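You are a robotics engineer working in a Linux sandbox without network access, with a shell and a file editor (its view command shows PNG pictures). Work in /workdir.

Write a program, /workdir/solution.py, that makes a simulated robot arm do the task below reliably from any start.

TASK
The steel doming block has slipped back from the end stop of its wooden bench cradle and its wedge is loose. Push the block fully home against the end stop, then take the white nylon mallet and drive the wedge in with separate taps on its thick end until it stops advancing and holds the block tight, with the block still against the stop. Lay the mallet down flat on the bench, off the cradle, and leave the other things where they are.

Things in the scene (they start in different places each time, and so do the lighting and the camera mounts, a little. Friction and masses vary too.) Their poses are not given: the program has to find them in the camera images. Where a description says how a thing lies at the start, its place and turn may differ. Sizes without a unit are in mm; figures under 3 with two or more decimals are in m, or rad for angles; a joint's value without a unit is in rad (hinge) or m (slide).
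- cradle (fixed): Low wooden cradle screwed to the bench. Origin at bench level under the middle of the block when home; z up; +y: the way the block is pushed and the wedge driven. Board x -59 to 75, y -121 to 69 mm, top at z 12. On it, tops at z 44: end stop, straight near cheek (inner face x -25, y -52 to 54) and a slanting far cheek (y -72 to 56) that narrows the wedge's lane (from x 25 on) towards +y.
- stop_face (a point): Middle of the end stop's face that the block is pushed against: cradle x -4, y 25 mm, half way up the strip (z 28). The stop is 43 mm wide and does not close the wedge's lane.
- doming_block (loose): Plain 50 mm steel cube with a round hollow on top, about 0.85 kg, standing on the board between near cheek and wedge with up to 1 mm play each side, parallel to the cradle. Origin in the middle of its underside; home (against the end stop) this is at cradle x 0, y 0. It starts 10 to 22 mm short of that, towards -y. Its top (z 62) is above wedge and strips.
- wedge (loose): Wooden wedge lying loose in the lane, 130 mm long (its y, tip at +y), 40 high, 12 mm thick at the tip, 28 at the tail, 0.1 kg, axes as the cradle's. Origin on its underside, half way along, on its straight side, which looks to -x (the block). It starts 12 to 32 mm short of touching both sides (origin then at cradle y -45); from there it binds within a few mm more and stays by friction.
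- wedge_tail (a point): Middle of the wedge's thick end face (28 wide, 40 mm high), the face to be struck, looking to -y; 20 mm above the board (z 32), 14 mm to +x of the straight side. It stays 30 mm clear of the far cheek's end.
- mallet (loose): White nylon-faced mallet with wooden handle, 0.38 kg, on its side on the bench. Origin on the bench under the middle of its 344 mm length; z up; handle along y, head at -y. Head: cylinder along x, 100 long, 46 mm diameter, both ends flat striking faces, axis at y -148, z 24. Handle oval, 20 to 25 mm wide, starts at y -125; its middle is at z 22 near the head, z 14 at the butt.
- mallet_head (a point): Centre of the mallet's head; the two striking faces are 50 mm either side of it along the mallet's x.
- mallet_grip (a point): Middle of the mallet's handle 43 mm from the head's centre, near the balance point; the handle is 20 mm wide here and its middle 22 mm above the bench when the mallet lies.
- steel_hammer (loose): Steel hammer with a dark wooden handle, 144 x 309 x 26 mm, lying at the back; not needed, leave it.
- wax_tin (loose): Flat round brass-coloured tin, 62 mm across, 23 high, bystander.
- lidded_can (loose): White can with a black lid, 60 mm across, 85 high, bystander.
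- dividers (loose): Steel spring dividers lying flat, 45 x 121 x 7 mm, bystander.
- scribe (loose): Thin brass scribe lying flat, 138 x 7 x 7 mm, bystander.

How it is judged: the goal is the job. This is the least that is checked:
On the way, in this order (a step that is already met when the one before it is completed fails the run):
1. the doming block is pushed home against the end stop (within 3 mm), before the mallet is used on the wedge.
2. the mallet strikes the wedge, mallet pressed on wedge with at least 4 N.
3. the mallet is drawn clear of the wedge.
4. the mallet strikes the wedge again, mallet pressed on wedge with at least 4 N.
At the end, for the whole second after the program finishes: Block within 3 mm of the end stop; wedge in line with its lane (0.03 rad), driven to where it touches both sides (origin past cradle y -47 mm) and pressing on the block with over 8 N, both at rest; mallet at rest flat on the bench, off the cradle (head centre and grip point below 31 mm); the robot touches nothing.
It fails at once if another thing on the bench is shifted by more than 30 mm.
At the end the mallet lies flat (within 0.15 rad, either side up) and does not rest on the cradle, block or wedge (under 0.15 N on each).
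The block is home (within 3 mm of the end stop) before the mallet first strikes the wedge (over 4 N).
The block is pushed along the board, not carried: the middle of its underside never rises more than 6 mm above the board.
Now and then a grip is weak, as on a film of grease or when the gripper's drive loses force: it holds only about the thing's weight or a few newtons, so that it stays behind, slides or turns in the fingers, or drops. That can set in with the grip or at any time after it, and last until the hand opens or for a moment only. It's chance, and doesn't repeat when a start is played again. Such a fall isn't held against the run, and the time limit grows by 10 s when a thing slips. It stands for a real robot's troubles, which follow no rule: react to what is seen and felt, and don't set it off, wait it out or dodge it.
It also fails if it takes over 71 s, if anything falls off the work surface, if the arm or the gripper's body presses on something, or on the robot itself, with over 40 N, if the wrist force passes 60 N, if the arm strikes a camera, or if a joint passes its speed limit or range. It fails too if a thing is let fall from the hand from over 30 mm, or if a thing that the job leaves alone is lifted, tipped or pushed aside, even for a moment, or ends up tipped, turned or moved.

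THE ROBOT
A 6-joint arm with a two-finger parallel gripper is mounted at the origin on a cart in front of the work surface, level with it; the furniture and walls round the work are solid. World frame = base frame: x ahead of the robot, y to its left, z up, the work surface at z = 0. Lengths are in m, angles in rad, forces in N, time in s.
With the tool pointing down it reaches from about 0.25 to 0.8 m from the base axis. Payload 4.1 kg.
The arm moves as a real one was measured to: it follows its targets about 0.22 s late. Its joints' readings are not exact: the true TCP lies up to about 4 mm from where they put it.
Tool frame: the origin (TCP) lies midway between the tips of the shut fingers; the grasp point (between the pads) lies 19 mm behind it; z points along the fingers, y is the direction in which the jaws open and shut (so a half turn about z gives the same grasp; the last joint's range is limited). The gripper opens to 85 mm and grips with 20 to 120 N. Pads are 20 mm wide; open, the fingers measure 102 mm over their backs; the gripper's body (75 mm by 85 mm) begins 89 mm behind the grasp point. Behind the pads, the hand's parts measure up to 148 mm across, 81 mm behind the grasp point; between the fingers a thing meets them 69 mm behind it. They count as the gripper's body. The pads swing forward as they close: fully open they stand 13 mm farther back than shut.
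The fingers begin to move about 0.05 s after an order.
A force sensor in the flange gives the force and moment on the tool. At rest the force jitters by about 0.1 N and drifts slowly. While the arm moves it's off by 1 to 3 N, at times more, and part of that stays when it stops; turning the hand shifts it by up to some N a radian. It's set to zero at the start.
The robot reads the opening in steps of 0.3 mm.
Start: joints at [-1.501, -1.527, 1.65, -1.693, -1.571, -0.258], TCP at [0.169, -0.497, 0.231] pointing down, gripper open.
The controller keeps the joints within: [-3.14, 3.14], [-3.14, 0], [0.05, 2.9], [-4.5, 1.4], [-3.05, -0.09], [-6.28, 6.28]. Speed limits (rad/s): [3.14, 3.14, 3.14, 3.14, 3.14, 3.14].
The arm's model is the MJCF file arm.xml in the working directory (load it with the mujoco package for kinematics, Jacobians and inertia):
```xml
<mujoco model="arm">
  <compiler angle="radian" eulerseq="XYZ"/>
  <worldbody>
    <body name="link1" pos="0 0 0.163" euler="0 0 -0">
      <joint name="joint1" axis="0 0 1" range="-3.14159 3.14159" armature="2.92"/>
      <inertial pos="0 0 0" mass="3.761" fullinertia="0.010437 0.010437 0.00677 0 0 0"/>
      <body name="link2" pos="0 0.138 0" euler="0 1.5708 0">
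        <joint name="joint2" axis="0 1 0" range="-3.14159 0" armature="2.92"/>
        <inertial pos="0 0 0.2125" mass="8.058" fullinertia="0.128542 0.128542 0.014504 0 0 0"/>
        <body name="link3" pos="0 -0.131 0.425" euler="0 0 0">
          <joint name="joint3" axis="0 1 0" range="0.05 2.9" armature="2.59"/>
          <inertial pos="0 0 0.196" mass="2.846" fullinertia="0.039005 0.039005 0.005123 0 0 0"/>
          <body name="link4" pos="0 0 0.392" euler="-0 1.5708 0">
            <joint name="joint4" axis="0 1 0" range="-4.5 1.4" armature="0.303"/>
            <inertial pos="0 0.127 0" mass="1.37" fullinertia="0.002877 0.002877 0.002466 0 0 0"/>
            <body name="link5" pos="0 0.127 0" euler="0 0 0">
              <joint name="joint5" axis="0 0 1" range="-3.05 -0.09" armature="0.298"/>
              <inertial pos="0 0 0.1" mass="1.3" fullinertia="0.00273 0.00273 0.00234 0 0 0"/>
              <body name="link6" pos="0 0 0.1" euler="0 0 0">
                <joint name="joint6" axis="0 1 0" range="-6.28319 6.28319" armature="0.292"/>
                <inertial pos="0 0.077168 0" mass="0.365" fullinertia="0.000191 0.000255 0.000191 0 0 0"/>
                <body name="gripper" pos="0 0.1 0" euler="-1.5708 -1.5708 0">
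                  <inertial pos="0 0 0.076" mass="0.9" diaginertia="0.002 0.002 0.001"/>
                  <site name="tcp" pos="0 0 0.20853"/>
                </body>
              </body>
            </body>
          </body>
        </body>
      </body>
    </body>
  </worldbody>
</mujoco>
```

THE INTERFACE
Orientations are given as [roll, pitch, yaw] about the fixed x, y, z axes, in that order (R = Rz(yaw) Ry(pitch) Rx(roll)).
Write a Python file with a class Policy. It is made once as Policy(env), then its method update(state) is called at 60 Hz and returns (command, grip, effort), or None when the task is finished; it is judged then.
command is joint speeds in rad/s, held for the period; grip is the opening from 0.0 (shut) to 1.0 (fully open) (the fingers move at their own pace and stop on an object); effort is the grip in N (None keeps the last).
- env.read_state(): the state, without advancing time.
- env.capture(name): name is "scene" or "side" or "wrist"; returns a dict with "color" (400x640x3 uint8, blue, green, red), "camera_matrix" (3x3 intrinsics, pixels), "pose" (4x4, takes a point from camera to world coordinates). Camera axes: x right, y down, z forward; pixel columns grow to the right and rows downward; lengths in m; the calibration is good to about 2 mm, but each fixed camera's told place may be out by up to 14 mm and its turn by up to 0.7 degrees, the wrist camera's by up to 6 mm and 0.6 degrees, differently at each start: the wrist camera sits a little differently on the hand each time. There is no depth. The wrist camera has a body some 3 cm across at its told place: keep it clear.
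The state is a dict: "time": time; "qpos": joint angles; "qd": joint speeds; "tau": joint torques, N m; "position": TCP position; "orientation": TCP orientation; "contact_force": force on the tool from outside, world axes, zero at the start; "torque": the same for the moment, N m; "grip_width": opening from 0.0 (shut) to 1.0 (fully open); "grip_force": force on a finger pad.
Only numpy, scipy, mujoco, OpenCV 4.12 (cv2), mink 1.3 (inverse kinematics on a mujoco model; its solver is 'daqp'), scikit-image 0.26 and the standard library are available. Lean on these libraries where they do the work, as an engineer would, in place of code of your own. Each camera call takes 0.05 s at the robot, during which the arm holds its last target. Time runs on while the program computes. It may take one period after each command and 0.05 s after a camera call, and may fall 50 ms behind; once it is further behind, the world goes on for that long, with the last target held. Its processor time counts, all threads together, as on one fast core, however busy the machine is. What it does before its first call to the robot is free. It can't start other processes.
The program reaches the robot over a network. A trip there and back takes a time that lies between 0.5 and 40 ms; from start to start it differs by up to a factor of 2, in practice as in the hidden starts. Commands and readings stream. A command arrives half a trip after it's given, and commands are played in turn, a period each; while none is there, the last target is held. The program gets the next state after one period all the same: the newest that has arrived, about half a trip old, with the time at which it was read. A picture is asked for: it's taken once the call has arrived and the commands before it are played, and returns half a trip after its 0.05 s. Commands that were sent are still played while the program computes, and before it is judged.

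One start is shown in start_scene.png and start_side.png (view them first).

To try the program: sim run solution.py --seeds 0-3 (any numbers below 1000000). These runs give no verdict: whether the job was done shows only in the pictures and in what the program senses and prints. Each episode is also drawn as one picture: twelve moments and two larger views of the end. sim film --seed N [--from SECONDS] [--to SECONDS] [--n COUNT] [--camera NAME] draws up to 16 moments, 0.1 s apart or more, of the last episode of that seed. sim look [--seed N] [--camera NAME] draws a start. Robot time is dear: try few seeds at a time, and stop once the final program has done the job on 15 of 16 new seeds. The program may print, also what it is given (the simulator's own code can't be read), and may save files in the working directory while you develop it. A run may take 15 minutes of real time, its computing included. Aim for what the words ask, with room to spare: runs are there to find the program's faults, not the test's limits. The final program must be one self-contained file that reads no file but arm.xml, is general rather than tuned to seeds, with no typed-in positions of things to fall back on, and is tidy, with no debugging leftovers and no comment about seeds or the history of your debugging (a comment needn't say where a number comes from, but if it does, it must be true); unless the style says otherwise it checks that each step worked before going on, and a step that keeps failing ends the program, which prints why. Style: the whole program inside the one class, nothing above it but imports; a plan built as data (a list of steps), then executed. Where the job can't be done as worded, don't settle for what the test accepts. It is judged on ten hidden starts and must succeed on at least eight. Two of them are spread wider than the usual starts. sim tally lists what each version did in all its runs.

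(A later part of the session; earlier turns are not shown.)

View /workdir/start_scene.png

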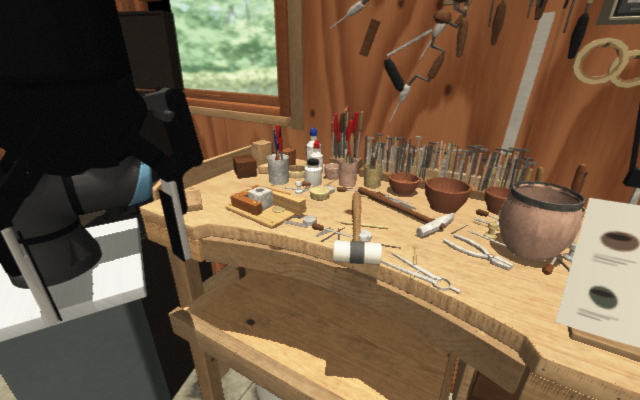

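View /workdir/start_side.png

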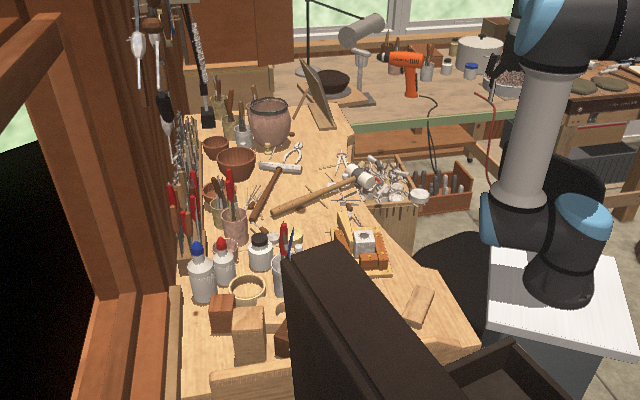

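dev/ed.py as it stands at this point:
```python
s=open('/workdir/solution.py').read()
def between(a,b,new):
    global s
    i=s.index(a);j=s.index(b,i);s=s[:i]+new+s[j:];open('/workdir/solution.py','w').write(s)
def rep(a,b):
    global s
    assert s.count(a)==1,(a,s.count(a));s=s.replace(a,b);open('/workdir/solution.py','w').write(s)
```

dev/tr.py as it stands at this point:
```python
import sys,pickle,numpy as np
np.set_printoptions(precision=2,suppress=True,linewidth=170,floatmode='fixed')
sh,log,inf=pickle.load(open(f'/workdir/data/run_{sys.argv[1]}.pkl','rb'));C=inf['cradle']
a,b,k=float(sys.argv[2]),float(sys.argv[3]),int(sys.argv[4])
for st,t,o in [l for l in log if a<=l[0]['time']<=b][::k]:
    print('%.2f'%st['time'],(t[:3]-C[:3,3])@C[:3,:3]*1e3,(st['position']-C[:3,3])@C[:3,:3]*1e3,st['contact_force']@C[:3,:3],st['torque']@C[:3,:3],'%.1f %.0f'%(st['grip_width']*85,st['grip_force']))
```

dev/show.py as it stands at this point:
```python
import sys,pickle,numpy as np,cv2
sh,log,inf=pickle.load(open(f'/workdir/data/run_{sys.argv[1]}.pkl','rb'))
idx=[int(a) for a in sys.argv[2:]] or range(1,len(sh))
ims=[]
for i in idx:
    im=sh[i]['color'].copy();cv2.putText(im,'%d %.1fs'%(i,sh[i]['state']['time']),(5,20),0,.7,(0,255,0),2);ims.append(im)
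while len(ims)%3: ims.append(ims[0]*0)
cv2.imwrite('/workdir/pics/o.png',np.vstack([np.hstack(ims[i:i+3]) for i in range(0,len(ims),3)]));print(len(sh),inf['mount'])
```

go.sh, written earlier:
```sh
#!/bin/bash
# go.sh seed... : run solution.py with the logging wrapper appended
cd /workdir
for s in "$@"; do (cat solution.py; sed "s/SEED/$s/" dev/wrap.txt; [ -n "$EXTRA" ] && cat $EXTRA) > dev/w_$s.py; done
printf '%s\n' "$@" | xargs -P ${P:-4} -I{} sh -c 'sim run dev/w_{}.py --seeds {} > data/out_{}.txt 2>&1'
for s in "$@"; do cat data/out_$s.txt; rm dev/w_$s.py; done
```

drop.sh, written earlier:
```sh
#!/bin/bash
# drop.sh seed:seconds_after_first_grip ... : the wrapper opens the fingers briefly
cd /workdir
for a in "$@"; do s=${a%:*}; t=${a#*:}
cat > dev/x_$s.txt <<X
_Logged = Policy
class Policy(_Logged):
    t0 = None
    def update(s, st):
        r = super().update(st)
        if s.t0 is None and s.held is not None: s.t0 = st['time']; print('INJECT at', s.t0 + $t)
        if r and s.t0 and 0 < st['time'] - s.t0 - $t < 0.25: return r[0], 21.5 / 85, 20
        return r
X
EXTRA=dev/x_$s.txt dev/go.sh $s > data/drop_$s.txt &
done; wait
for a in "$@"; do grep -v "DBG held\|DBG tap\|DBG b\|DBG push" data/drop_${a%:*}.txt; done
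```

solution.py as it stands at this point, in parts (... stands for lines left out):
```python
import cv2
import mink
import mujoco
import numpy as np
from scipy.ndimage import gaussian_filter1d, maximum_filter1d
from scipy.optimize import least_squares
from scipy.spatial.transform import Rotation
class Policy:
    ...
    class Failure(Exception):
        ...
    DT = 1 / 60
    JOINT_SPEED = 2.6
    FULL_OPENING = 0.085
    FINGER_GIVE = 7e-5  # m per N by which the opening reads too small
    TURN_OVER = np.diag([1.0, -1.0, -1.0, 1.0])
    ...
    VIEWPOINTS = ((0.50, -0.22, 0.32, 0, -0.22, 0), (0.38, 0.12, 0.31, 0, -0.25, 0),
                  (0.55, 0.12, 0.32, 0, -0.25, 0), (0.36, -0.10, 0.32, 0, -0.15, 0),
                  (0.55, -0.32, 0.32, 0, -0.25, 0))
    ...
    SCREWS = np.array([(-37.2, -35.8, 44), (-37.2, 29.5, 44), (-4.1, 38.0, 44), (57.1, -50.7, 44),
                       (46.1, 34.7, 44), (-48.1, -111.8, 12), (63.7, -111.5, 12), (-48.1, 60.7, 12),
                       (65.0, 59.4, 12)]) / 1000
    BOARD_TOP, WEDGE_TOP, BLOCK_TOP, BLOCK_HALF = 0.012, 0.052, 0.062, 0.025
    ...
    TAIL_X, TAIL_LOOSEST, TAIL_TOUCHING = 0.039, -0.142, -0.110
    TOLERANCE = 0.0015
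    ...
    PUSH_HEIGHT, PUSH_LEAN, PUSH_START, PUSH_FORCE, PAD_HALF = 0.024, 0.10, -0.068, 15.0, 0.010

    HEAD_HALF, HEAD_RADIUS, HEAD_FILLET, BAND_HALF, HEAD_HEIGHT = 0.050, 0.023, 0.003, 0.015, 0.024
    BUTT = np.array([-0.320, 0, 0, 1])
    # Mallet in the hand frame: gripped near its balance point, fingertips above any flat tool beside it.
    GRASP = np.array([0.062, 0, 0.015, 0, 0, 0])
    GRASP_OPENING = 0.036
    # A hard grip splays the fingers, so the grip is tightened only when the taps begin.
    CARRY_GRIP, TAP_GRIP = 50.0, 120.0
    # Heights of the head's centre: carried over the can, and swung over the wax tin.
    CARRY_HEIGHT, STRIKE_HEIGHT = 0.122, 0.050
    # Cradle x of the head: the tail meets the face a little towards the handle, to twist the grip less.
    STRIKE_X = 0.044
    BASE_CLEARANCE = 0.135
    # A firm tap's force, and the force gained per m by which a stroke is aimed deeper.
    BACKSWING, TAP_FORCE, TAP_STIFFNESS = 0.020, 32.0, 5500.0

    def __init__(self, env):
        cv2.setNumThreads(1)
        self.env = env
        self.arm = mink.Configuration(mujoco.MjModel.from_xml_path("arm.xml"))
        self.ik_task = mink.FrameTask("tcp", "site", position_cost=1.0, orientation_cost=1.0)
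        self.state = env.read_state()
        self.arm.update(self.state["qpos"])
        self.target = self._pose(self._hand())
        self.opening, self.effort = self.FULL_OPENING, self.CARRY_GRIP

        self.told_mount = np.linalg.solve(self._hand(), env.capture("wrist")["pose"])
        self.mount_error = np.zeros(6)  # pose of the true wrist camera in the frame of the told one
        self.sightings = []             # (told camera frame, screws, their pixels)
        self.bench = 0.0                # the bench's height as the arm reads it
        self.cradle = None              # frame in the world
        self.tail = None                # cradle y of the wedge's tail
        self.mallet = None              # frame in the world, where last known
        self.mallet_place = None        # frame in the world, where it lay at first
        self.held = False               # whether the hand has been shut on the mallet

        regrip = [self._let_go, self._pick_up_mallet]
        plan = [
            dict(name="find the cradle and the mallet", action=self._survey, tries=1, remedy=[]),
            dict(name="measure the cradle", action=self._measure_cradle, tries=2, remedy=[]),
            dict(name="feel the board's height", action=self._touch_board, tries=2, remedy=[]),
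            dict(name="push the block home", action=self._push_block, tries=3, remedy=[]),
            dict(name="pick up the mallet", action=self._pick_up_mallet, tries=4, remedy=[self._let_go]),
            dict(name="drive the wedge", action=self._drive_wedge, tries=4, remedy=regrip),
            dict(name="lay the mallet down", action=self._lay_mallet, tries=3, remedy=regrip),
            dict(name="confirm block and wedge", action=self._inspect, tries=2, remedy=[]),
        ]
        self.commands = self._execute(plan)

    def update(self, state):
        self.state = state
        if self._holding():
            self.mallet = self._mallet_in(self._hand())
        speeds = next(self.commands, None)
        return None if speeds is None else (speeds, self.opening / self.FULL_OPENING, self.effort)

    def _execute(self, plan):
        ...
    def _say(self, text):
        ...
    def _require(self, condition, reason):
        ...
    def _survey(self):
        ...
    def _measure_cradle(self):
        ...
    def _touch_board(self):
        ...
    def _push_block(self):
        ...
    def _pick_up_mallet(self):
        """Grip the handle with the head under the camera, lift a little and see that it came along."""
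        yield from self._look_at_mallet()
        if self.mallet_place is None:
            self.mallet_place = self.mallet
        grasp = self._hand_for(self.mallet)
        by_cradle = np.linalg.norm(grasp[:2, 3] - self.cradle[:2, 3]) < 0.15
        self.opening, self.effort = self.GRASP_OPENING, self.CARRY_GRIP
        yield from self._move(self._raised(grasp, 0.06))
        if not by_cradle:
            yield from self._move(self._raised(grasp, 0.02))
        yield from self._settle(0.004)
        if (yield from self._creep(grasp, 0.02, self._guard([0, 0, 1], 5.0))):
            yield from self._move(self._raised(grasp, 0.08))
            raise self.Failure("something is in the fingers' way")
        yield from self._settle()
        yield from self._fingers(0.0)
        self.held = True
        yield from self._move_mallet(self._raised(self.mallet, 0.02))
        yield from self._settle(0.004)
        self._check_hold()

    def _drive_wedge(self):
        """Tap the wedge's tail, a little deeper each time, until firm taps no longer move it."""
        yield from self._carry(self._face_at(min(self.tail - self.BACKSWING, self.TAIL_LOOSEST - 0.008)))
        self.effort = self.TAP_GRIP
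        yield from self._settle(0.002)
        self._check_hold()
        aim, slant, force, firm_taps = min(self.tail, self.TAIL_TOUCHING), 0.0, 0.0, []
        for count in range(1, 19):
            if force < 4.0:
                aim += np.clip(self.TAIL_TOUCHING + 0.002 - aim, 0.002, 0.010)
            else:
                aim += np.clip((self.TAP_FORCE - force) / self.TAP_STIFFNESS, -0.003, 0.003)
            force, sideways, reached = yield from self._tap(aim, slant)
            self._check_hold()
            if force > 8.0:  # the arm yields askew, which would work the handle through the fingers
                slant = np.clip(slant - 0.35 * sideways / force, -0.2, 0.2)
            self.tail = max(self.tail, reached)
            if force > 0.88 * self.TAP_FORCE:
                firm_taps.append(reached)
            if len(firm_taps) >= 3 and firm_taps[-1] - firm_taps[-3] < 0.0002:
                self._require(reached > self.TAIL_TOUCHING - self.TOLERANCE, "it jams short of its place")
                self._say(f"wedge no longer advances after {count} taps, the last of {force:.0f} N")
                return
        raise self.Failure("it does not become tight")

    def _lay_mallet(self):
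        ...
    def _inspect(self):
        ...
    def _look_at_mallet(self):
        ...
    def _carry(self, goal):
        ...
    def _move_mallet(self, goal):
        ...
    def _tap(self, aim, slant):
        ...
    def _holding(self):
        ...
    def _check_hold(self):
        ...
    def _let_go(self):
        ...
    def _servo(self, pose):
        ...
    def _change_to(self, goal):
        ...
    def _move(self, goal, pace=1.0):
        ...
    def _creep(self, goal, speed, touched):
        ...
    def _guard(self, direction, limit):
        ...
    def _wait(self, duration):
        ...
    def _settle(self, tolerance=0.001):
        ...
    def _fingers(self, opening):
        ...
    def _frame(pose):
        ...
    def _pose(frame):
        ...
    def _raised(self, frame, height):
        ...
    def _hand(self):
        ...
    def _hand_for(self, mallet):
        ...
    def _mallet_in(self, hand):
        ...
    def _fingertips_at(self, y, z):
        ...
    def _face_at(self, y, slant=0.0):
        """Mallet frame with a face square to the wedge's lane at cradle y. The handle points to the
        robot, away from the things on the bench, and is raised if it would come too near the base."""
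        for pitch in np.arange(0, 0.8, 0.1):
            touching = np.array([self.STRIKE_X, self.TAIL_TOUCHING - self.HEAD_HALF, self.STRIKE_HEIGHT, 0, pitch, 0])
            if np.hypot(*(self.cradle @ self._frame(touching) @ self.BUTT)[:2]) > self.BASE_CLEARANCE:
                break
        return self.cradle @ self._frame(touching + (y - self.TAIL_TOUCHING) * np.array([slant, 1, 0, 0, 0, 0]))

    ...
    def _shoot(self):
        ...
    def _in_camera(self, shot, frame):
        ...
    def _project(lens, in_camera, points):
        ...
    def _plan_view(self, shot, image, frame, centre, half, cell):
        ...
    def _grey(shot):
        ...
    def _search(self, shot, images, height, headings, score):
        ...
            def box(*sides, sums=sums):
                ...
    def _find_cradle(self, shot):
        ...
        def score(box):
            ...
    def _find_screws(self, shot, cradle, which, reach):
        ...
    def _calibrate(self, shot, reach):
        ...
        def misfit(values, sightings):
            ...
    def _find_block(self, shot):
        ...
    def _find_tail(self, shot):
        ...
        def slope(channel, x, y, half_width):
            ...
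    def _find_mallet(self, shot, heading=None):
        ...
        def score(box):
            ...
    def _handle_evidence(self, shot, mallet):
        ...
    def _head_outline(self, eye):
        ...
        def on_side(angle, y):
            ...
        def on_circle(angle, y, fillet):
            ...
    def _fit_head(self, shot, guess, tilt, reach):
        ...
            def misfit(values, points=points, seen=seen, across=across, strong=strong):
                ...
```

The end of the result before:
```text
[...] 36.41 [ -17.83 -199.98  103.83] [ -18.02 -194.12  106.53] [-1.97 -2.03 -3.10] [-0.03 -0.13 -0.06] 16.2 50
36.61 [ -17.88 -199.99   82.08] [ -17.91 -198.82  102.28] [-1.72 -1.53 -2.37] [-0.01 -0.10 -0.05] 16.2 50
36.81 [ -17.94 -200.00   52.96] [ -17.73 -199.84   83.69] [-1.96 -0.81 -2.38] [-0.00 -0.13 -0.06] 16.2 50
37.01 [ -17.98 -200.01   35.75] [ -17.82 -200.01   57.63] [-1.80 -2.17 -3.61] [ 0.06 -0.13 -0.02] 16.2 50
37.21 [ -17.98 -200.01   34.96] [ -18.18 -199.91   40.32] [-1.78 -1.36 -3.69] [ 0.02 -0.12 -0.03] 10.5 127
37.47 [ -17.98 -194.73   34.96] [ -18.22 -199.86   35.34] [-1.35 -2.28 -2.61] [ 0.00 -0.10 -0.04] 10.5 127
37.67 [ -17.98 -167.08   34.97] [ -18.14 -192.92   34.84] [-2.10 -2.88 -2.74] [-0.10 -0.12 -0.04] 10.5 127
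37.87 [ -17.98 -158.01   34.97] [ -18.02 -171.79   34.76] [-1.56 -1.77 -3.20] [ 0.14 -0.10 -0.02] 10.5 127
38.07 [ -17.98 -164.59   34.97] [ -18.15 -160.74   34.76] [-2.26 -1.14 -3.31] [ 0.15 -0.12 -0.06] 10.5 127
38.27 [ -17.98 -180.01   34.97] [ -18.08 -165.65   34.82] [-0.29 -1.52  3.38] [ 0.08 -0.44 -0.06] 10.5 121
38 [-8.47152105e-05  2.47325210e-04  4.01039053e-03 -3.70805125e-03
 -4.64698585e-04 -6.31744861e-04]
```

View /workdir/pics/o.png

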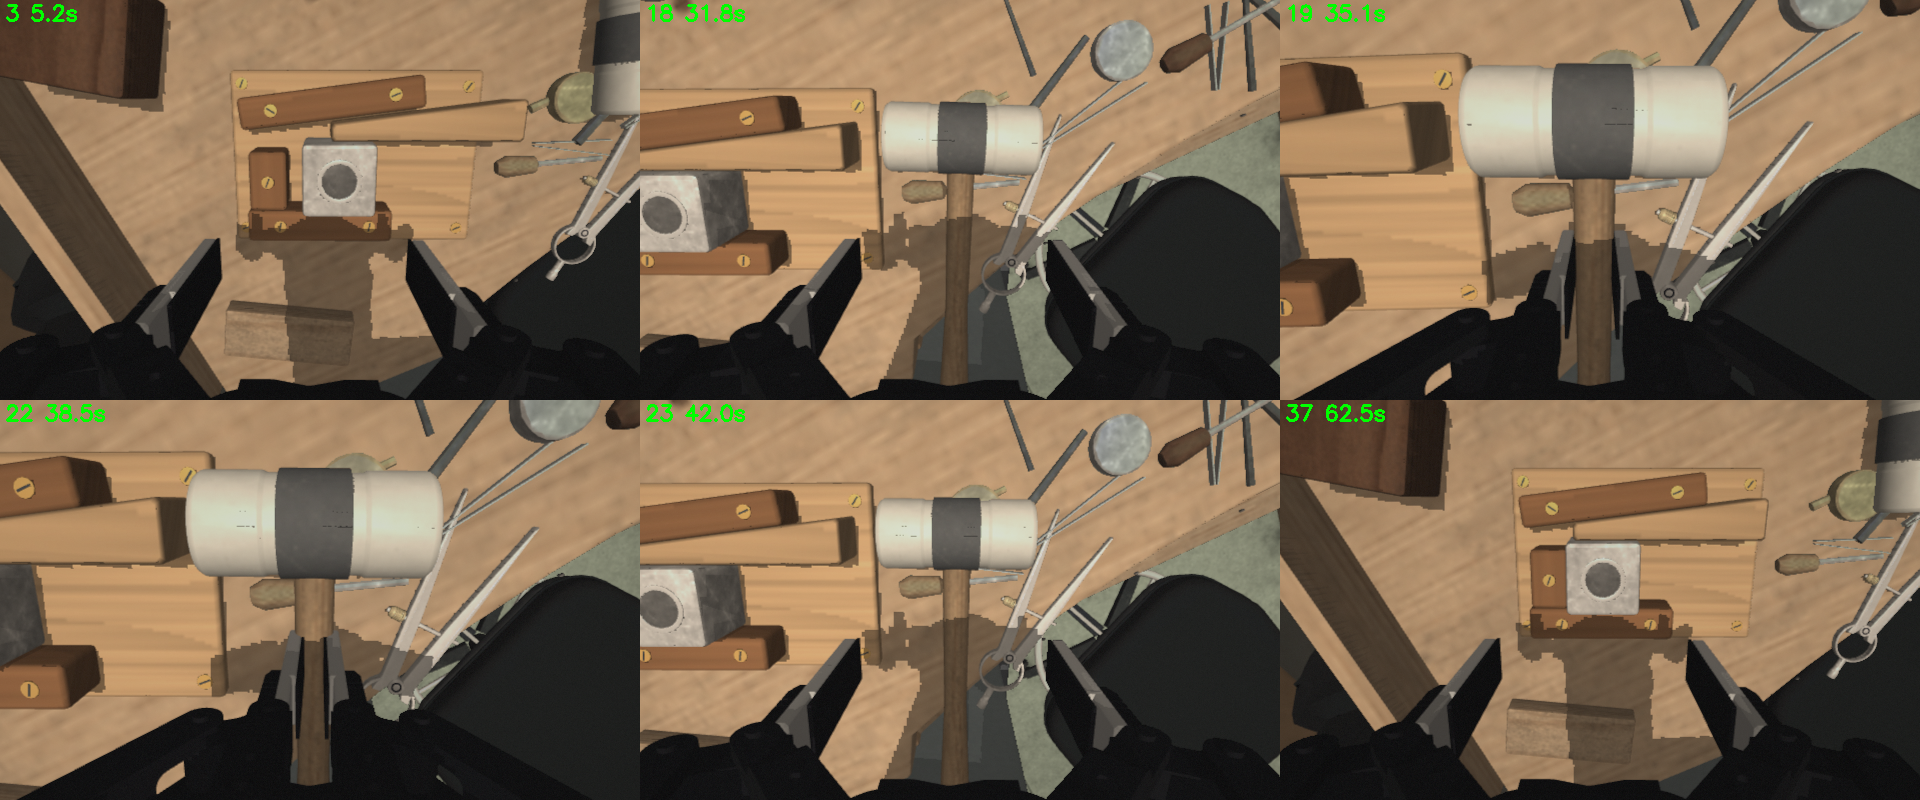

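```bash
cd /workdir; PYTHONPATH=dev python - <<'E'
from ed import *
rep('''            else:
                aim += np.clip((self.TAP_FORCE''','''            elif not firm_taps:
                aim += np.clip((self.TAP_FORCE''')
rep('''            if force > 0.88 * self.TAP_FORCE:
                firm_taps.append(reached)
''','''            # Firm taps are repeated unchanged, so that any difference in their reach is the wedge's advance.
            firm = force > self.TAP_FORCE - (5.0 if firm_taps else 2.5)
            firm_taps = firm_taps + [reached] if firm else []
''')
rep("0.020, 32.0, 5500.0","0.020, 33.0, 5500.0")
rep("-0.2, 0.2)","-0.2, 0.2)")
E
sed 's/s.t0 is None and s.held/s.t0 is None and s.lay/; s/^    t0 = None/    t0 = None; lay = False\n    def _lay_mallet(s):\n        s.lay = True; yield from super()._lay_mallet()/' dev/drop.sh > dev/drop2.sh; chmod +x dev/drop2.sh; dev/drop2.sh 16:1.7 19:2.3; grep "DBG tap" data/out_16.txt data/out_19.txt | cut -d: -f2; sed -n '/def _drive_wedge/,/-- frames/p' solution.py
```

```text
seed 16: ran (43.47 s, 0.69 s of it while the program computed)
  peaks (forces smoothed over 0.04 s; joint_speed as a share of its limit): {'wrist_N': 30.77, 'joint_speed': 0.75}
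  printed:
      5.1 s  block 17.2 mm from the stop, wedge at -17.8 mm from where it touches
     27.2 s  wedge no longer advances after 6 taps, the last of 29 N
    INJECT at 28.8583
     29.7 s  could not lay the mallet down: the mallet has left the hand
     42.0 s  block -0.0 mm from the stop, wedge at +0.0 mm from where it touches
     42.0 s  done
seed 16 drawn, picture: /workdir/pics/film_29_16.png
1 run
seed 19: ran (51.56 s, 0.5 s of it while the program computed)
  peaks (forces smoothed over 0.04 s; joint_speed as a share of its limit): {'wrist_N': 37.97, 'joint_speed': 0.74}
  printed:
      3.8 s  block 12.2 mm from the stop, wedge at -30.7 mm from where it touches
     31.7 s  wedge no longer advances after 9 taps, the last of 30 N
    INJECT at 34.0
     34.8 s  could not lay the mallet down: the mallet has left the hand
     39.7 s  could not lay the mallet down: the mallet has slipped in the fingers
     45.5 s  could not lay the mallet down: the mallet has slipped in the fingers
     45.5 s  giving up: failed to lay the mallet down
seed 19 drawn, picture: /workdir/pics/film_30_19.png
1 run
     22.1 s  DBG tap -117.75 -119.74 2.7 side 0.5 slant 0.00
     23.1 s  DBG tap -108.00 -110.33 4.4 side 1.0 slant 0.00
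     24.1 s  DBG tap -105.00 -108.94 19.2 side 5.5 slant 0.00
     25.1 s  DBG tap -102.48 -107.85 30.8 side 8.3 slant -0.10
     26.1 s  DBG tap -102.48 -107.76 30.0 side 7.1 slant -0.19
     27.2 s  DBG tap -102.48 -107.70 29.2 side 2.9 slant -0.20
     23.7 s  DBG tap -130.75 -132.66 1.4 side -0.2 slant 0.00
     24.7 s  DBG tap -120.75 -122.65 1.9 side -0.0 slant 0.00
     25.6 s  DBG tap -110.75 -112.82 1.0 side 0.9 slant 0.00
     26.6 s  DBG tap -108.00 -110.21 4.8 side 0.8 slant 0.00
     27.6 s  DBG tap -105.00 -108.89 17.5 side 3.6 slant 0.00
     28.6 s  DBG tap -102.19 -107.69 28.8 side 8.0 slant -0.07
     29.6 s  DBG tap -101.43 -107.30 30.8 side 4.6 slant -0.17
     30.6 s  DBG tap -101.43 -107.19 30.3 side 2.4 slant -0.20
     31.7 s  DBG tap -101.43 -107.12 29.8 side 1.5 slant -0.20
    def _drive_wedge(self):
        """Tap the wedge's tail, a little deeper each time, until firm taps no longer move it."""
        yield from self._carry(self._face_at(min(self.tail - self.BACKSWING, self.TAIL_LOOSEST - 0.008)))
        self.effort = self.TAP_GRIP
        yield from self._settle(0.002)
        self._check_hold()
        aim, slant, force, firm_taps = min(self.tail, self.TAIL_TOUCHING), 0.0, 0.0, []
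        for count in range(1, 19):
            if force < 4.0:
                aim += np.clip(self.TAIL_TOUCHING + 0.002 - aim, 0.002, 0.010)
            elif not firm_taps:
                aim += np.clip((self.TAP_FORCE - force) / self.TAP_STIFFNESS, -0.003, 0.003)
            force, sideways, reached = yield from self._tap(aim, slant)
            self._check_hold()
            if force > 8.0:  # the arm yields askew, which would work the handle through the fingers
                slant = np.clip(slant - 0.35 * sideways / force, -0.2, 0.2)
            self.tail = max(self.tail, reached)
            # Firm taps are repeated unchanged, so that any difference in their reach is the wedge's advance.
            firm = force > self.TAP_FORCE - (5.0 if firm_taps else 2.5)
            firm_taps = firm_taps + [reached] if firm else []
            if len(firm_taps) >= 3 and firm_taps[-1] - firm_taps[-3] < 0.0002:
                self._require(reached > self.TAIL_TOUCHING - self.TOLERANCE, "it jams short of its place")
                self._say(f"wedge no longer advances after {count} taps, the last of {force:.0f} N")
                return
        raise self.Failure("it does not become tight")

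    def _lay_mallet(self):
        """Put the mallet back where it lay, a place known to be free, and see that it lies flat."""
        slid = self._check_hold()
        yield from self._carry(self.mallet_place @ self._frame([-slid, 0, 0.008, 0, 0, 0]))
        yield from self._let_go()
        yield from self._look_at_mallet()
        off = self._pose(np.linalg.solve(self.mallet_place, self.mallet))
        self._require(np.all(np.abs(off) < [0.012, 0.012, 0.004, 0.06, 0.06, 0.1]), "it does not lie flat in its place")

    def _inspect(self):
        gap = yield from self._measure_cradle()
        self._require(gap < self.TOLERANCE, "the block has left the stop")
        self._require(self.tail > self.TAIL_TOUCHING - self.TOLERANCE, "the wedge is not in far enough")

    # ------------------------------------------------------------------ handling the mallet

    def _look_at_mallet(self):
        """Measure the lying mallet from straight above, searching the bench if it is not where expected."""
        for _ in range(3):
            x, y, _, _, _, yaw = self._pose(self.mallet)
            self.opening = self.FULL_OPENING
            yield from self._move(self._frame([x, y, 0.11, 0, 0, yaw]) @ self._frame([-0.05, 0, 0, 0, 0, 0]))
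            yield from self._settle()
            self.mallet = self._find_mallet(self._shoot(), heading=yaw)
            if self.mallet is None:
                yield from self._move(self._raised(self._frame(self.target), 0.1))
                yield from self._survey()
            elif np.hypot(*(self.mallet[:2, 3] - [x, y])) < 0.03 and np.cos(self._pose(self.mallet)[5] - yaw) > 0.9:
                return
        raise self.Failure("the mallet cannot be made out from close by")

    def _carry(self, goal):
        """Take the held mallet up, over everything on the bench, and down to the goal frame."""
        here, there = (self._raised(place, self.bench + self.CARRY_HEIGHT - place[2, 3])
                       for place in (self._mallet_in(self._frame(self.target)), goal))
        yield from self._move_mallet(here)
        self._check_hold()
        yield from self._move_mallet(there)
        yield from self._move_mallet(goal)

    def _move_mallet(self, goal):
        """Move the held mallet gently; halt if it leaves the hand, so as not to come down on it."""
        for speeds in self._move(self._hand_for(goal), pace=0.75):
            yield speeds
            if not self._holding():
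                yield from self._move(self._raised(self._hand(), 0.01))
                raise self.Failure("the mallet has left the hand")

    def _tap(self, aim, slant):
        """One stroke to cradle y = aim and back, at a slant (x per y) to the lane. Returns the peak
        force along the lane, the force across it at that moment, and the y that the face reached."""
        strike, clear = (self._hand_for(self._face_at(y, slant))
                         for y in (aim, min(aim, self.TAIL_TOUCHING) - self.BACKSWING))
        bias, forces, reached = self.state["contact_force"], [], []
        for part in (self._move(strike), self._wait(0.15), self._move(clear), self._wait(0.12)):
            for speeds in part:
                yield speeds
                forces.append((bias - self.state["contact_force"]) @ self.cradle[:3, :3])
                reached.append(np.linalg.solve(self.cradle, self._mallet_in(self._hand()))[1, 3] + self.HEAD_HALF)
        sideways, peak, _ = max(forces, key=lambda force: force[1])
        return peak, sideways, max(reached)

    def _holding(self):
        """Whether the fingers, allowing for their give, are shut on something as thick as the handle."""
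        thickness = self.state["grip_width"] * self.FULL_OPENING + self.state["grip_force"] * self.FINGER_GIVE
        return self.held and thickness > 0.014

    def _check_hold(self):
        """Feel and see that the mallet sits firmly in the hand; returns how far it has slid lengthwise."""
        self._require(self._holding(), "the mallet has left the hand")
        self._require(self.state["grip_force"] > 0.4 * self.effort, "the grip is weak")
        shot = self._shoot()
        expected = self._mallet_in(shot["told"] @ np.linalg.inv(self.told_mount))
        seen, quality = self._fit_head(shot, expected, tilt=0.1, reach=0.003)
        if quality < 0.8:
            seen, quality = max((seen, quality), self._fit_head(shot, expected, tilt=0.1, reach=0.008),
                                key=lambda fit: fit[1])
        off = self._pose(np.linalg.solve(expected, seen))
        self._require(quality > 0.5 and np.all(np.abs(off) < [0.008, 0.005, 0.005, 0.12, 0.12, 0.06]),
                      "the mallet has slipped in the fingers")
        return off[0]

    def _let_go(self):
        """Lower the mallet, if it is still in the hand, until it is borne from below; open and rise."""
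        if not self.held:
            return
        yield from self._settle(0.002)
        borne = self._guard([0, 0, 1], 7.0)
        lowest = self.bench + self.HEAD_HEIGHT - self.GRASP[2] - 0.002
        for height, speed in ((lowest + 0.035, 0.07), (lowest, 0.012)):
            if self._holding() and not borne() and self.target[2] > height:
                yield from self._creep(self._raised(self._frame(self.target), height - self.target[2]), speed,
                                       lambda: borne() or not self._holding())
        yield from self._settle(0.002)
        self.held = False
        yield from self._fingers(self.GRASP_OPENING)
        yield from self._move(self._raised(self._frame(self.target), max(0.0, 0.09 - self.target[2])))

    # ------------------------------------------------------------------ motion

    def _servo(self, pose):
        """Joint speeds that take the arm's target to the hand pose within one period."""
        self.target = pose
        self.ik_task.set_target(mink.SE3.from_matrix(self._frame(pose) @ self.TURN_OVER))
        speeds = mink.solve_ik(self.arm, [self.ik_task], self.DT, "daqp", damping=1e-6)
        speeds /= max(1.0, np.abs(speeds).max() / self.JOINT_SPEED)
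        self.arm.integrate_inplace(speeds, self.DT)
        return speeds

    def _change_to(self, goal):
        """Change of pose from the present target to a hand frame, turning the shorter way."""
        change = self._pose(goal) - self.target
        change[5] = (change[5] + np.pi) % (2 * np.pi) - np.pi
        if abs(self.arm.q[5] - change[5]) > 5.4:
            change[5] -= np.copysign(2 * np.pi, change[5])
        return change

    def _move(self, goal, pace=1.0):
        """Smooth straight move of the hand."""
        start, change = self.target, self._change_to(goal)
        distance, turn = np.linalg.norm(change[:3]), np.linalg.norm(change[3:])
        duration = max(0.25, 2.1 * np.sqrt(distance), 0.9 * np.sqrt(turn), 0.65 * turn + distance) / pace
        for phase in np.linspace(0, np.pi, round(duration / self.DT) + 1)[1:]:
            yield self._servo(start + change * (1 - np.cos(phase)) / 2)

    def _creep(self, goal, speed, touched):
        """Move at a steady speed; on contact take back the target's lead over the arm and return True."""
        start, change = self.target, self._change_to(goal)
        length = np.linalg.norm(change[:3])
        for travelled in np.arange(0, length, speed * self.DT):
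            yield self._servo(start + change * travelled / length)
            if touched():
                lead = (self.target[:3] - self.state["position"]) @ change[:3] / length
                yield self._servo(self.target - change * lead / length)
                return True
        return False

    def _guard(self, direction, limit):
        """A test of whether the force on the tool along a direction has grown by the limit."""
        bias = self.state["contact_force"]
        return lambda: (self.state["contact_force"] - bias) @ direction > limit

    def _wait(self, duration):
        for _ in range(round(duration / self.DT)):
            yield self._servo(self.target)

    def _settle(self, tolerance=0.001):
        """Wait, for a second at most, until the arm has caught up with its target."""
        for speeds in self._wait(1.0):
            yield speeds
            if (np.linalg.norm(self.state["position"] - self.target[:3]) < tolerance
                    and np.abs(self.state["qpos"] - self.arm.q).max() < 5 * tolerance):
                return

    def _fingers(self, opening):
        """Order an opening and wait until the fingers have stopped."""
        self.opening = opening
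        yield from self._wait(0.15)
        for _ in range(12):
            before = self.state["grip_width"]
            yield from self._wait(0.1)
            if abs(self.state["grip_width"] - before) < 0.005:
                return

    # ------------------------------------------------------------------ frames
```

```bash
cd /workdir; sed -n '/34.8 s  could/,$p' data/out_19.txt; python dev/tr.py 19 38 41 10; python dev/show.py 19 1 -4 -3 -2 -1
```

View /workdir/pics/o.png

View /workdir/pics/film_30_19.png

```text
     34.8 s  could not lay the mallet down: the mallet has left the hand
     39.7 s  DBG held [-1.3, -0.2, -15.4, -2.7, 0.0, -4.9] 0.97 17.5 25
     39.7 s  could not lay the mallet down: the mallet has slipped in the fingers
     44.7 s  DBG held [-0.7, 0.1, -0.6, 3.0, 0.0, -2.2] 0.97 16.5 50
     44.7 s  DBG held [-0.7, 0.1, -0.6, 2.4, 0.0, -2.0] 0.95 16.5 50
     45.5 s  DBG held [-2.3, -0.4, -5.5, 0.3, 0.0, -9.4] 0.92 15.9 53
     45.5 s  could not lay the mallet down: the mallet has slipped in the fingers
     45.5 s  giving up: failed to lay the mallet down
seed 19 drawn, picture: /workdir/pics/film_30_19.png
1 run
38.01 [  36.64 -337.18   21.00] [  36.66 -337.18   25.57] [ 1.14  0.11 -0.52] [-0.01 -0.01 -0.03] 36.1 0
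38.17 [  36.63 -337.19   17.66] [  36.65 -337.19   22.30] [ 0.77 -0.10 -0.35] [-0.01 -0.01 -0.01] 36.1 0
38.34 [  36.62 -337.19   14.33] [  36.64 -337.19   18.98] [ 0.84  1.25 -0.02] [-0.02 -0.00 -0.00] 36.1 0
38.51 [  36.61 -337.20   11.00] [  36.63 -337.19   15.65] [0.84 0.55 0.09] [ 0.00 -0.01 -0.00] 36.1 0
38.67 [  36.61 -337.20    9.66] [  36.62 -337.20   12.34] [ 0.26  0.34 -0.31] [-0.01 -0.01 -0.01] 36.1 0
38.84 [  36.61 -337.20    9.66] [  36.60 -337.18   10.37] [-0.14  0.34 -0.32] [ 0.01 -0.02  0.01] 36.1 0
39.01 [  36.61 -337.20    9.66] [  36.73 -337.30   10.13] [-0.58  0.70  5.12] [0.25 0.27 0.09] 16.5 51
39.17 [  36.61 -337.20   10.00] [  36.83 -337.41   10.16] [-0.12 -0.08  4.29] [ 0.01 -0.01  0.10] 16.5 51
39.34 [  36.63 -337.18   19.66] [  36.55 -337.15   10.36] [-0.09 -0.58 -2.40] [-0.11 -0.03  0.04] 18.6 24
39.51 [  36.66 -337.17   29.32] [  36.49 -337.13   16.68] [-0.02 -1.28 -2.42] [-0.14  0.09  0.03] 18.6 21
39.67 [  36.66 -337.17   29.66] [  36.63 -337.25   25.19] [-0.10  0.27  0.38] [-0.08  0.10  0.01] 17.5 25
39.89 [  36.66 -337.17   29.27] [  37.39 -338.82   31.38] [-13.58   2.33  50.77] [0.81 4.69 0.01] 10.1 33
40.06 [  36.66 -337.17   29.27] [  36.66 -337.20   29.37] [ 0.33 -0.16 -0.52] [-0.01  0.00 -0.01] 33.4 0
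40.23 [  36.66 -337.17   30.63] [  36.66 -337.17   29.27] [ 0.27 -0.14 -0.46] [-0.01 -0.01 -0.00] 36.1 0
40.39 [  36.71 -337.13   51.58] [  36.56 -337.07   31.07] [ 0.60 -0.06 -1.88] [-0.02  0.00  0.00] 36.1 0
40.56 [  36.77 -337.09   79.55] [  36.65 -337.12   45.52] [-0.13 -0.16 -1.58] [-0.02 -0.01 -0.00] 36.1 0
40.73 [  36.75 -337.42   89.36] [  37.00 -337.38   69.01] [ 0.95  0.74 -0.74] [-0.02  0.00 -0.02] 36.1 0
40.89 [  35.63 -346.02  102.85] [  36.86 -337.99   84.51] [ 1.53  0.71 -0.61] [ 0.04 -0.01 -0.01] 54.3 0
26 [ 0.0017314  -0.00354234 -0.00069698 -0.00693039  0.00241179 -0.00119631]
```

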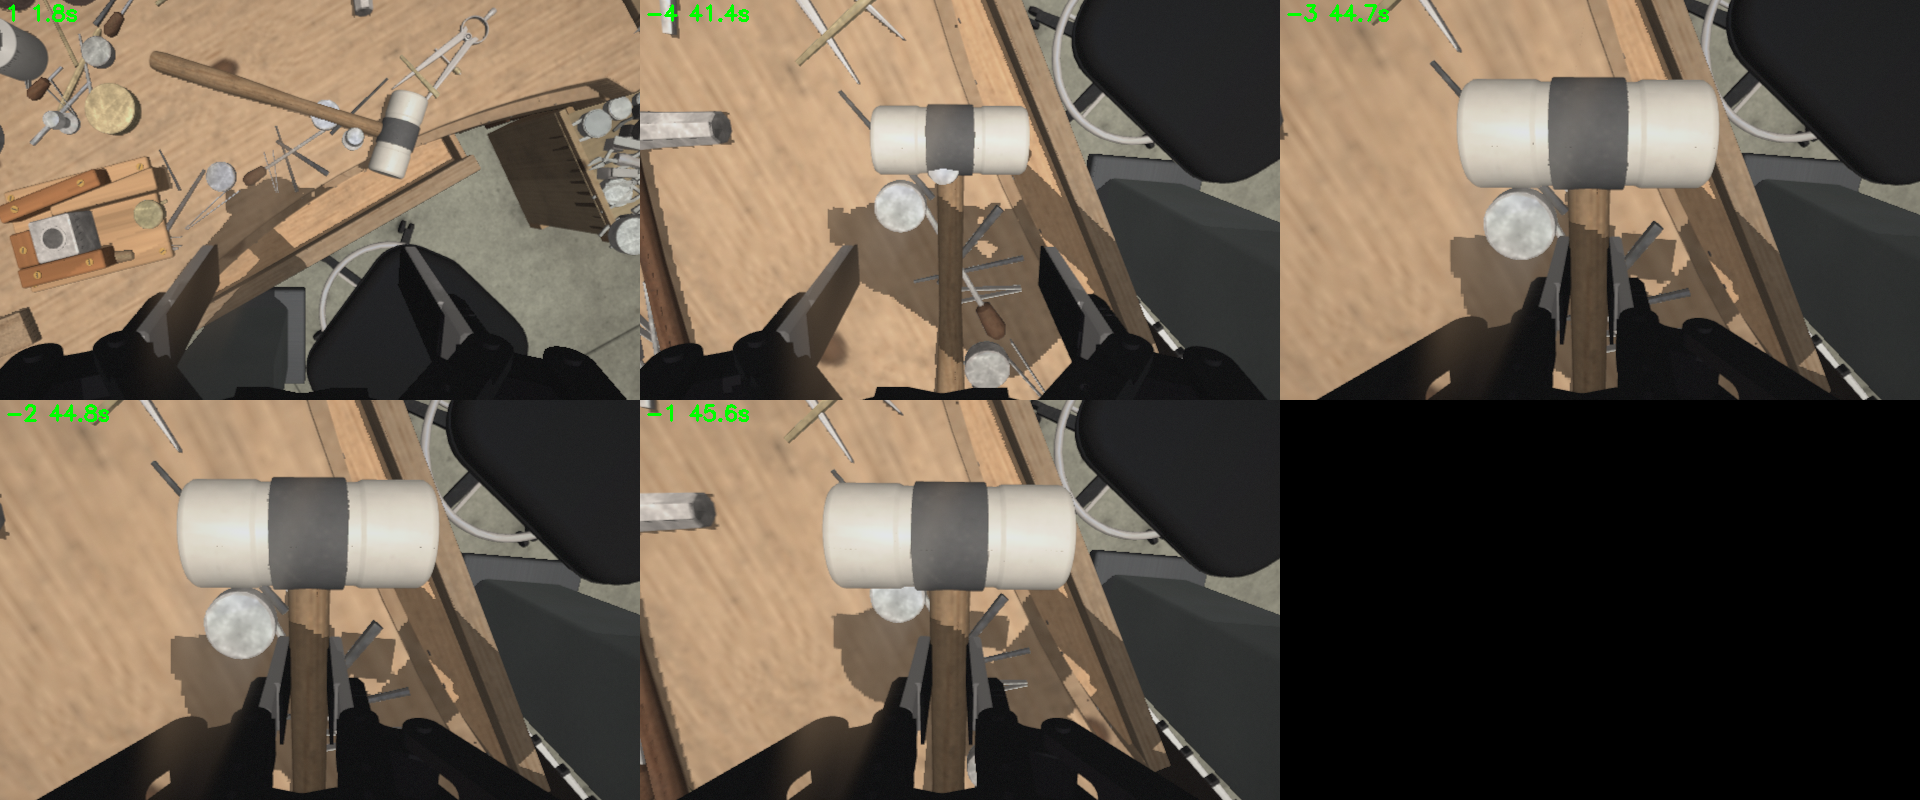

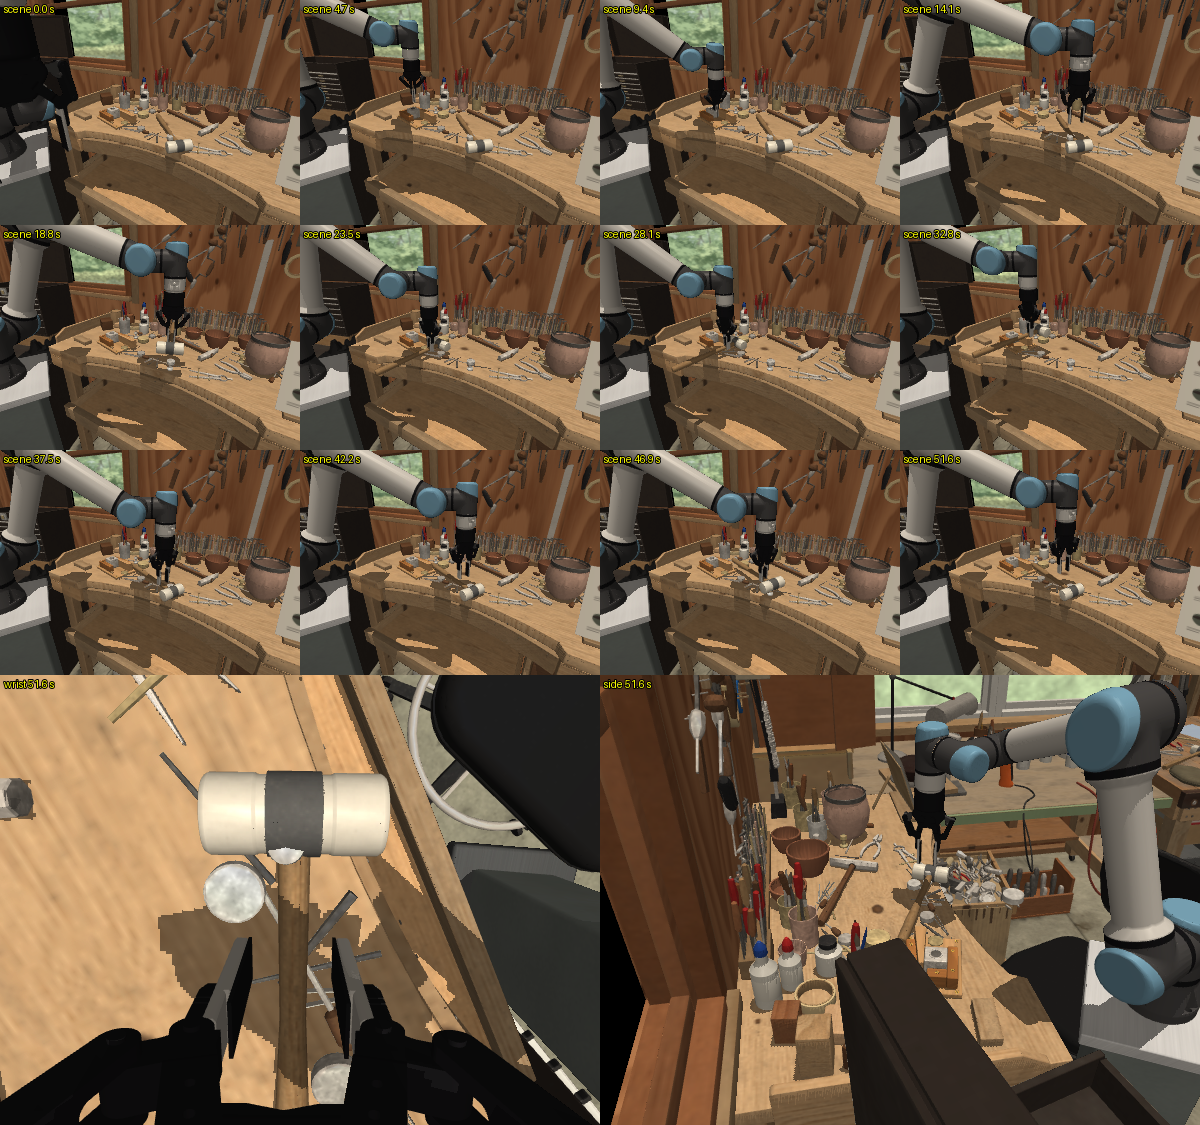

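```bash
cd /workdir; PYTHONPATH=dev python - <<'E'
from ed import *
rep("_pick_up_mallet, tries=4","_pick_up_mallet, tries=5")
rep("_drive_wedge, tries=4","_drive_wedge, tries=5")
rep("_lay_mallet, tries=3","_lay_mallet, tries=5")
rep('''# whether the hand has been shut on the mallet
''','''# whether the hand has been shut on the mallet
        self.empty_force = 0.0          # upward force read just before that
''')
rep('''        self.state = state
        if self._holding():
            self.mallet = self._mallet_in(self._hand())
''','''        self.state = state
        if self._holding():
            self.mallet = self._mallet_in(self._hand())
        # Fingers that shut on the top of a slipped handle are forced upwards: open them at once.
        if self.held and state["contact_force"][2] - self.empty_force > self.RELEASE_FORCE:
            self.opening = self.GRASP_OPENING
''')
rep("    CARRY_GRIP, TAP_GRIP = 50.0, 120.0\n","    CARRY_GRIP, TAP_GRIP = 50.0, 120.0\n    RELEASE_FORCE = 22.0\n")
rep('''        yield from self._fingers(0.0)
        self.held = True
        yield from self._move_mallet(self._raised(self.mallet, 0.02))
        yield from self._settle(0.004)
''','''        self.empty_force = self.state["contact_force"][2]
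        yield from self._fingers(0.0)
        self.held = True
        yield from self._move_mallet(self._raised(self.mallet, 0.04))
        yield from self._settle(0.008)
''')
rep("return self.held and thickness","return self.held and self.opening == 0 and thickness")
rep("    BASE_CLEARANCE = 0.135\n","""    # The handle slopes up while tapping, so that the fingertips are clear of it should it drop.
    HANDLE_SLOPE, BASE_CLEARANCE = 0.18, 0.135
""")
rep("np.arange(0, 0.8, 0.1)","np.arange(self.HANDLE_SLOPE, 0.8, 0.1)")
rep("and is raised if it would come too near the base","and slopes more if it would come too near the base")
rep('''            return
        yield from self._settle(0.002)
        borne''','''            return
        if self._holding() and self.target[4] > 0.05:
            level = self._frame([0, 0, 0, 0, -min(self.target[4], self.HANDLE_SLOPE), 0])
            yield from self._move(self._hand_for(self._mallet_in(self._frame(self.target)) @ level), pace=0.75)
        yield from self._settle(0.002)
        borne''')
E
sed -i 's/s.GRIP_FORCE=80/s.effort=80/; s/s._wait(8)/s._wait(2)/; s/out\[::8\]/max(o[1] for o in out)/' dev/pull.txt; (EXTRA=dev/pull.txt dev/go.sh 21 22 > data/n9.txt & dev/drop.sh 23:10.0; wait); cat data/n9.txt; awk 'length>120' solution.py
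```

```text
seed 23: ran (51.37 s, 0.52 s of it while the program computed)
  peaks (forces smoothed over 0.04 s; joint_speed as a share of its limit): {'wrist_N': 29.49, 'joint_speed': 0.72}
  printed:
      3.8 s  block 17.5 mm from the stop, wedge at -25.5 mm from where it touches
    INJECT at 26.225
     27.1 s  could not drive the wedge: the mallet has left the hand
     40.7 s  wedge no longer advances after 6 taps, the last of 30 N
     49.9 s  block 0.2 mm from the stop, wedge at +0.3 mm from where it touches
     49.9 s  done
seed 23 drawn, picture: /workdir/pics/film_32_23.png
1 run
seed 21: ran (55.79 s, 0.6 s of it while the program computed)
  peaks (forces smoothed over 0.04 s; joint_speed as a share of its limit): {'wrist_N': 30.48, 'joint_speed': 0.74}
  printed:
      5.1 s  block 18.7 mm from the stop, wedge at -19.3 mm from where it touches
     18.7 s  could not pick up the mallet: the mallet has left the hand
     23.8 s  DBG held [-0.5, -0.1, -0.1, 5.9, 0.0, -1.4] 0.88 16.5 51
     24.5 s  DBG held [-0.5, -0.1, -0.2, 8.1, 0.0, -1.3] 0.87 16.5 51
     29.7 s  DBG held [-0.6, -0.1, -0.4, 2.8, 0.0, -0.7] 0.97 10.8 127
     30.7 s  DBG tap -119.25 -121.28 1.2 side 0.7 slant 0.00
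     30.7 s  DBG held [-0.7, -0.0, -0.4, 3.9, 0.0, -1.7] 0.97 10.8 127
     31.7 s  DBG tap -109.25 -111.38 1.3 side 0.0 slant 0.00
     31.7 s  DBG held [-0.6, -0.0, -0.4, 2.7, 0.0, -1.1] 1.00 10.8 127
     32.7 s  DBG tap -107.25 -109.90 8.8 side 1.8 slant 0.00
     32.7 s  DBG held [-0.6, -0.0, -0.4, 1.8, 0.0, -1.0] 0.97 10.8 127
     33.6 s  DBG tap -104.25 -108.53 21.0 side 5.7 slant -0.07
     33.6 s  DBG held [-0.7, -0.1, -0.4, 2.4, 0.0, -3.0] 0.98 10.8 127
     34.7 s  DBG tap -102.06 -107.50 31.6 side 7.5 slant -0.17
     34.7 s  DBG held [-0.8, -0.1, -0.1, -4.7, -0.0, -5.9] 0.90 10.8 127
     35.7 s  DBG tap -102.06 -107.45 31.0 side 5.4 slant -0.20
     35.7 s  DBG held [-0.8, -0.1, -0.2, -2.0, -0.0, -6.3] 0.92 10.8 127
     36.7 s  DBG tap -102.06 -107.43 30.9 side 3.1 slant -0.20
     36.7 s  DBG held [-0.8, -0.1, -0.2, -2.0, -0.0, -6.4] 0.92 10.8 127
     36.7 s  wedge no longer advances after 7 taps, the last of 31 N
     36.7 s  DBG held [-0.8, -0.1, -0.1, -1.3, -0.0, -6.3] 0.88 10.8 127
     37.6 s  DBG held [-0.6, -0.1, -0.6, -1.0, 0.0, -0.6] 0.98 10.8 127
     45.8 s  block -0.0 mm from the stop, wedge at +0.3 mm from where it touches
    PULL 15.8
     54.4 s  done
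seed 21 drawn, picture: /workdir/pics/film_33_21.png
1 run
seed 22: ran (47.09 s, 0.46 s of it while the program computed)
  peaks (forces smoothed over 0.04 s; joint_speed as a share of its limit): {'wrist_N': 31.21, 'joint_speed': 0.73}
  printed:
      3.7 s  block 10.3 mm from the stop, wedge at -32.7 mm from where it touches
     16.1 s  DBG held [0.6, -0.2, -1.1, -1.8, 0.0, 2.5] 0.98 16.5 51
     16.9 s  DBG held [0.7, -0.1, -1.0, 2.8, 0.0, 2.7] 0.88 16.5 51
     19.3 s  DBG held [0.6, -0.2, -1.4, -1.5, 0.0, 3.3] 0.93 11.1 126
     20.3 s  DBG tap -132.75 -134.66 2.1 side -0.2 slant 0.00
     20.3 s  DBG held [0.6, -0.1, -1.3, 1.2, 0.0, 3.2] 0.97 11.1 127
     21.3 s  DBG tap -122.75 -124.65 1.5 side -0.8 slant 0.00
     21.3 s  DBG held [0.6, -0.1, -1.2, 0.9, 0.0, 3.8] 0.97 11.1 127
     22.3 s  DBG tap -112.75 -114.66 1.3 side 0.5 slant 0.00
     22.3 s  DBG held [0.5, -0.1, -1.2, 1.7, 0.0, 3.5] 0.93 11.1 127
     23.3 s  DBG tap -108.00 -110.01 3.4 side 0.7 slant 0.00
     23.3 s  DBG held [0.6, -0.2, -1.3, -0.6, 0.0, 3.9] 0.97 11.1 127
     24.2 s  DBG tap -106.00 -109.08 12.1 side 1.7 slant 0.00
     24.2 s  DBG held [0.6, -0.1, -1.3, 0.1, 0.0, 4.0] 0.97 11.1 127
     25.3 s  DBG tap -103.00 -107.80 23.4 side 5.0 slant -0.05
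     25.3 s  DBG held [0.5, -0.2, -1.3, 0.0, 0.0, 4.4] 0.95 11.1 127
     26.3 s  DBG tap -101.25 -107.00 29.3 side 5.1 slant -0.12
     26.3 s  DBG held [0.6, -0.2, -1.3, -0.7, 0.0, 3.2] 0.95 11.1 127
     27.3 s  DBG tap -100.58 -106.58 32.4 side 4.6 slant -0.18
     27.3 s  DBG held [0.5, -0.2, -1.3, -3.3, 0.0, 3.7] 0.95 11.1 127
     28.4 s  DBG tap -100.58 -106.50 31.6 side 3.6 slant -0.20
     28.4 s  DBG held [0.5, -0.2, -1.4, -1.6, 0.0, 3.7] 0.97 11.1 127
     29.4 s  DBG tap -100.58 -106.48 30.8 side 2.4 slant -0.20
     29.4 s  DBG held [0.5, -0.2, -1.3, -3.0, 0.0, 3.3] 0.95 11.1 127
     29.4 s  wedge no longer advances after 10 taps, the last of 31 N
     29.4 s  DBG held [0.6, -0.2, -1.3, -0.8, 0.0, 4.0] 0.97 11.1 127
     30.3 s  DBG held [0.5, -0.2, -1.6, -4.4, 0.0, 3.8] 0.98 11.1 127
     37.0 s  block 0.2 mm from the stop, wedge at -0.8 mm from where it touches
    PULL 18.8
     45.7 s  done
seed 22 drawn, picture: /workdir/pics/film_31_22.png
1 run
```

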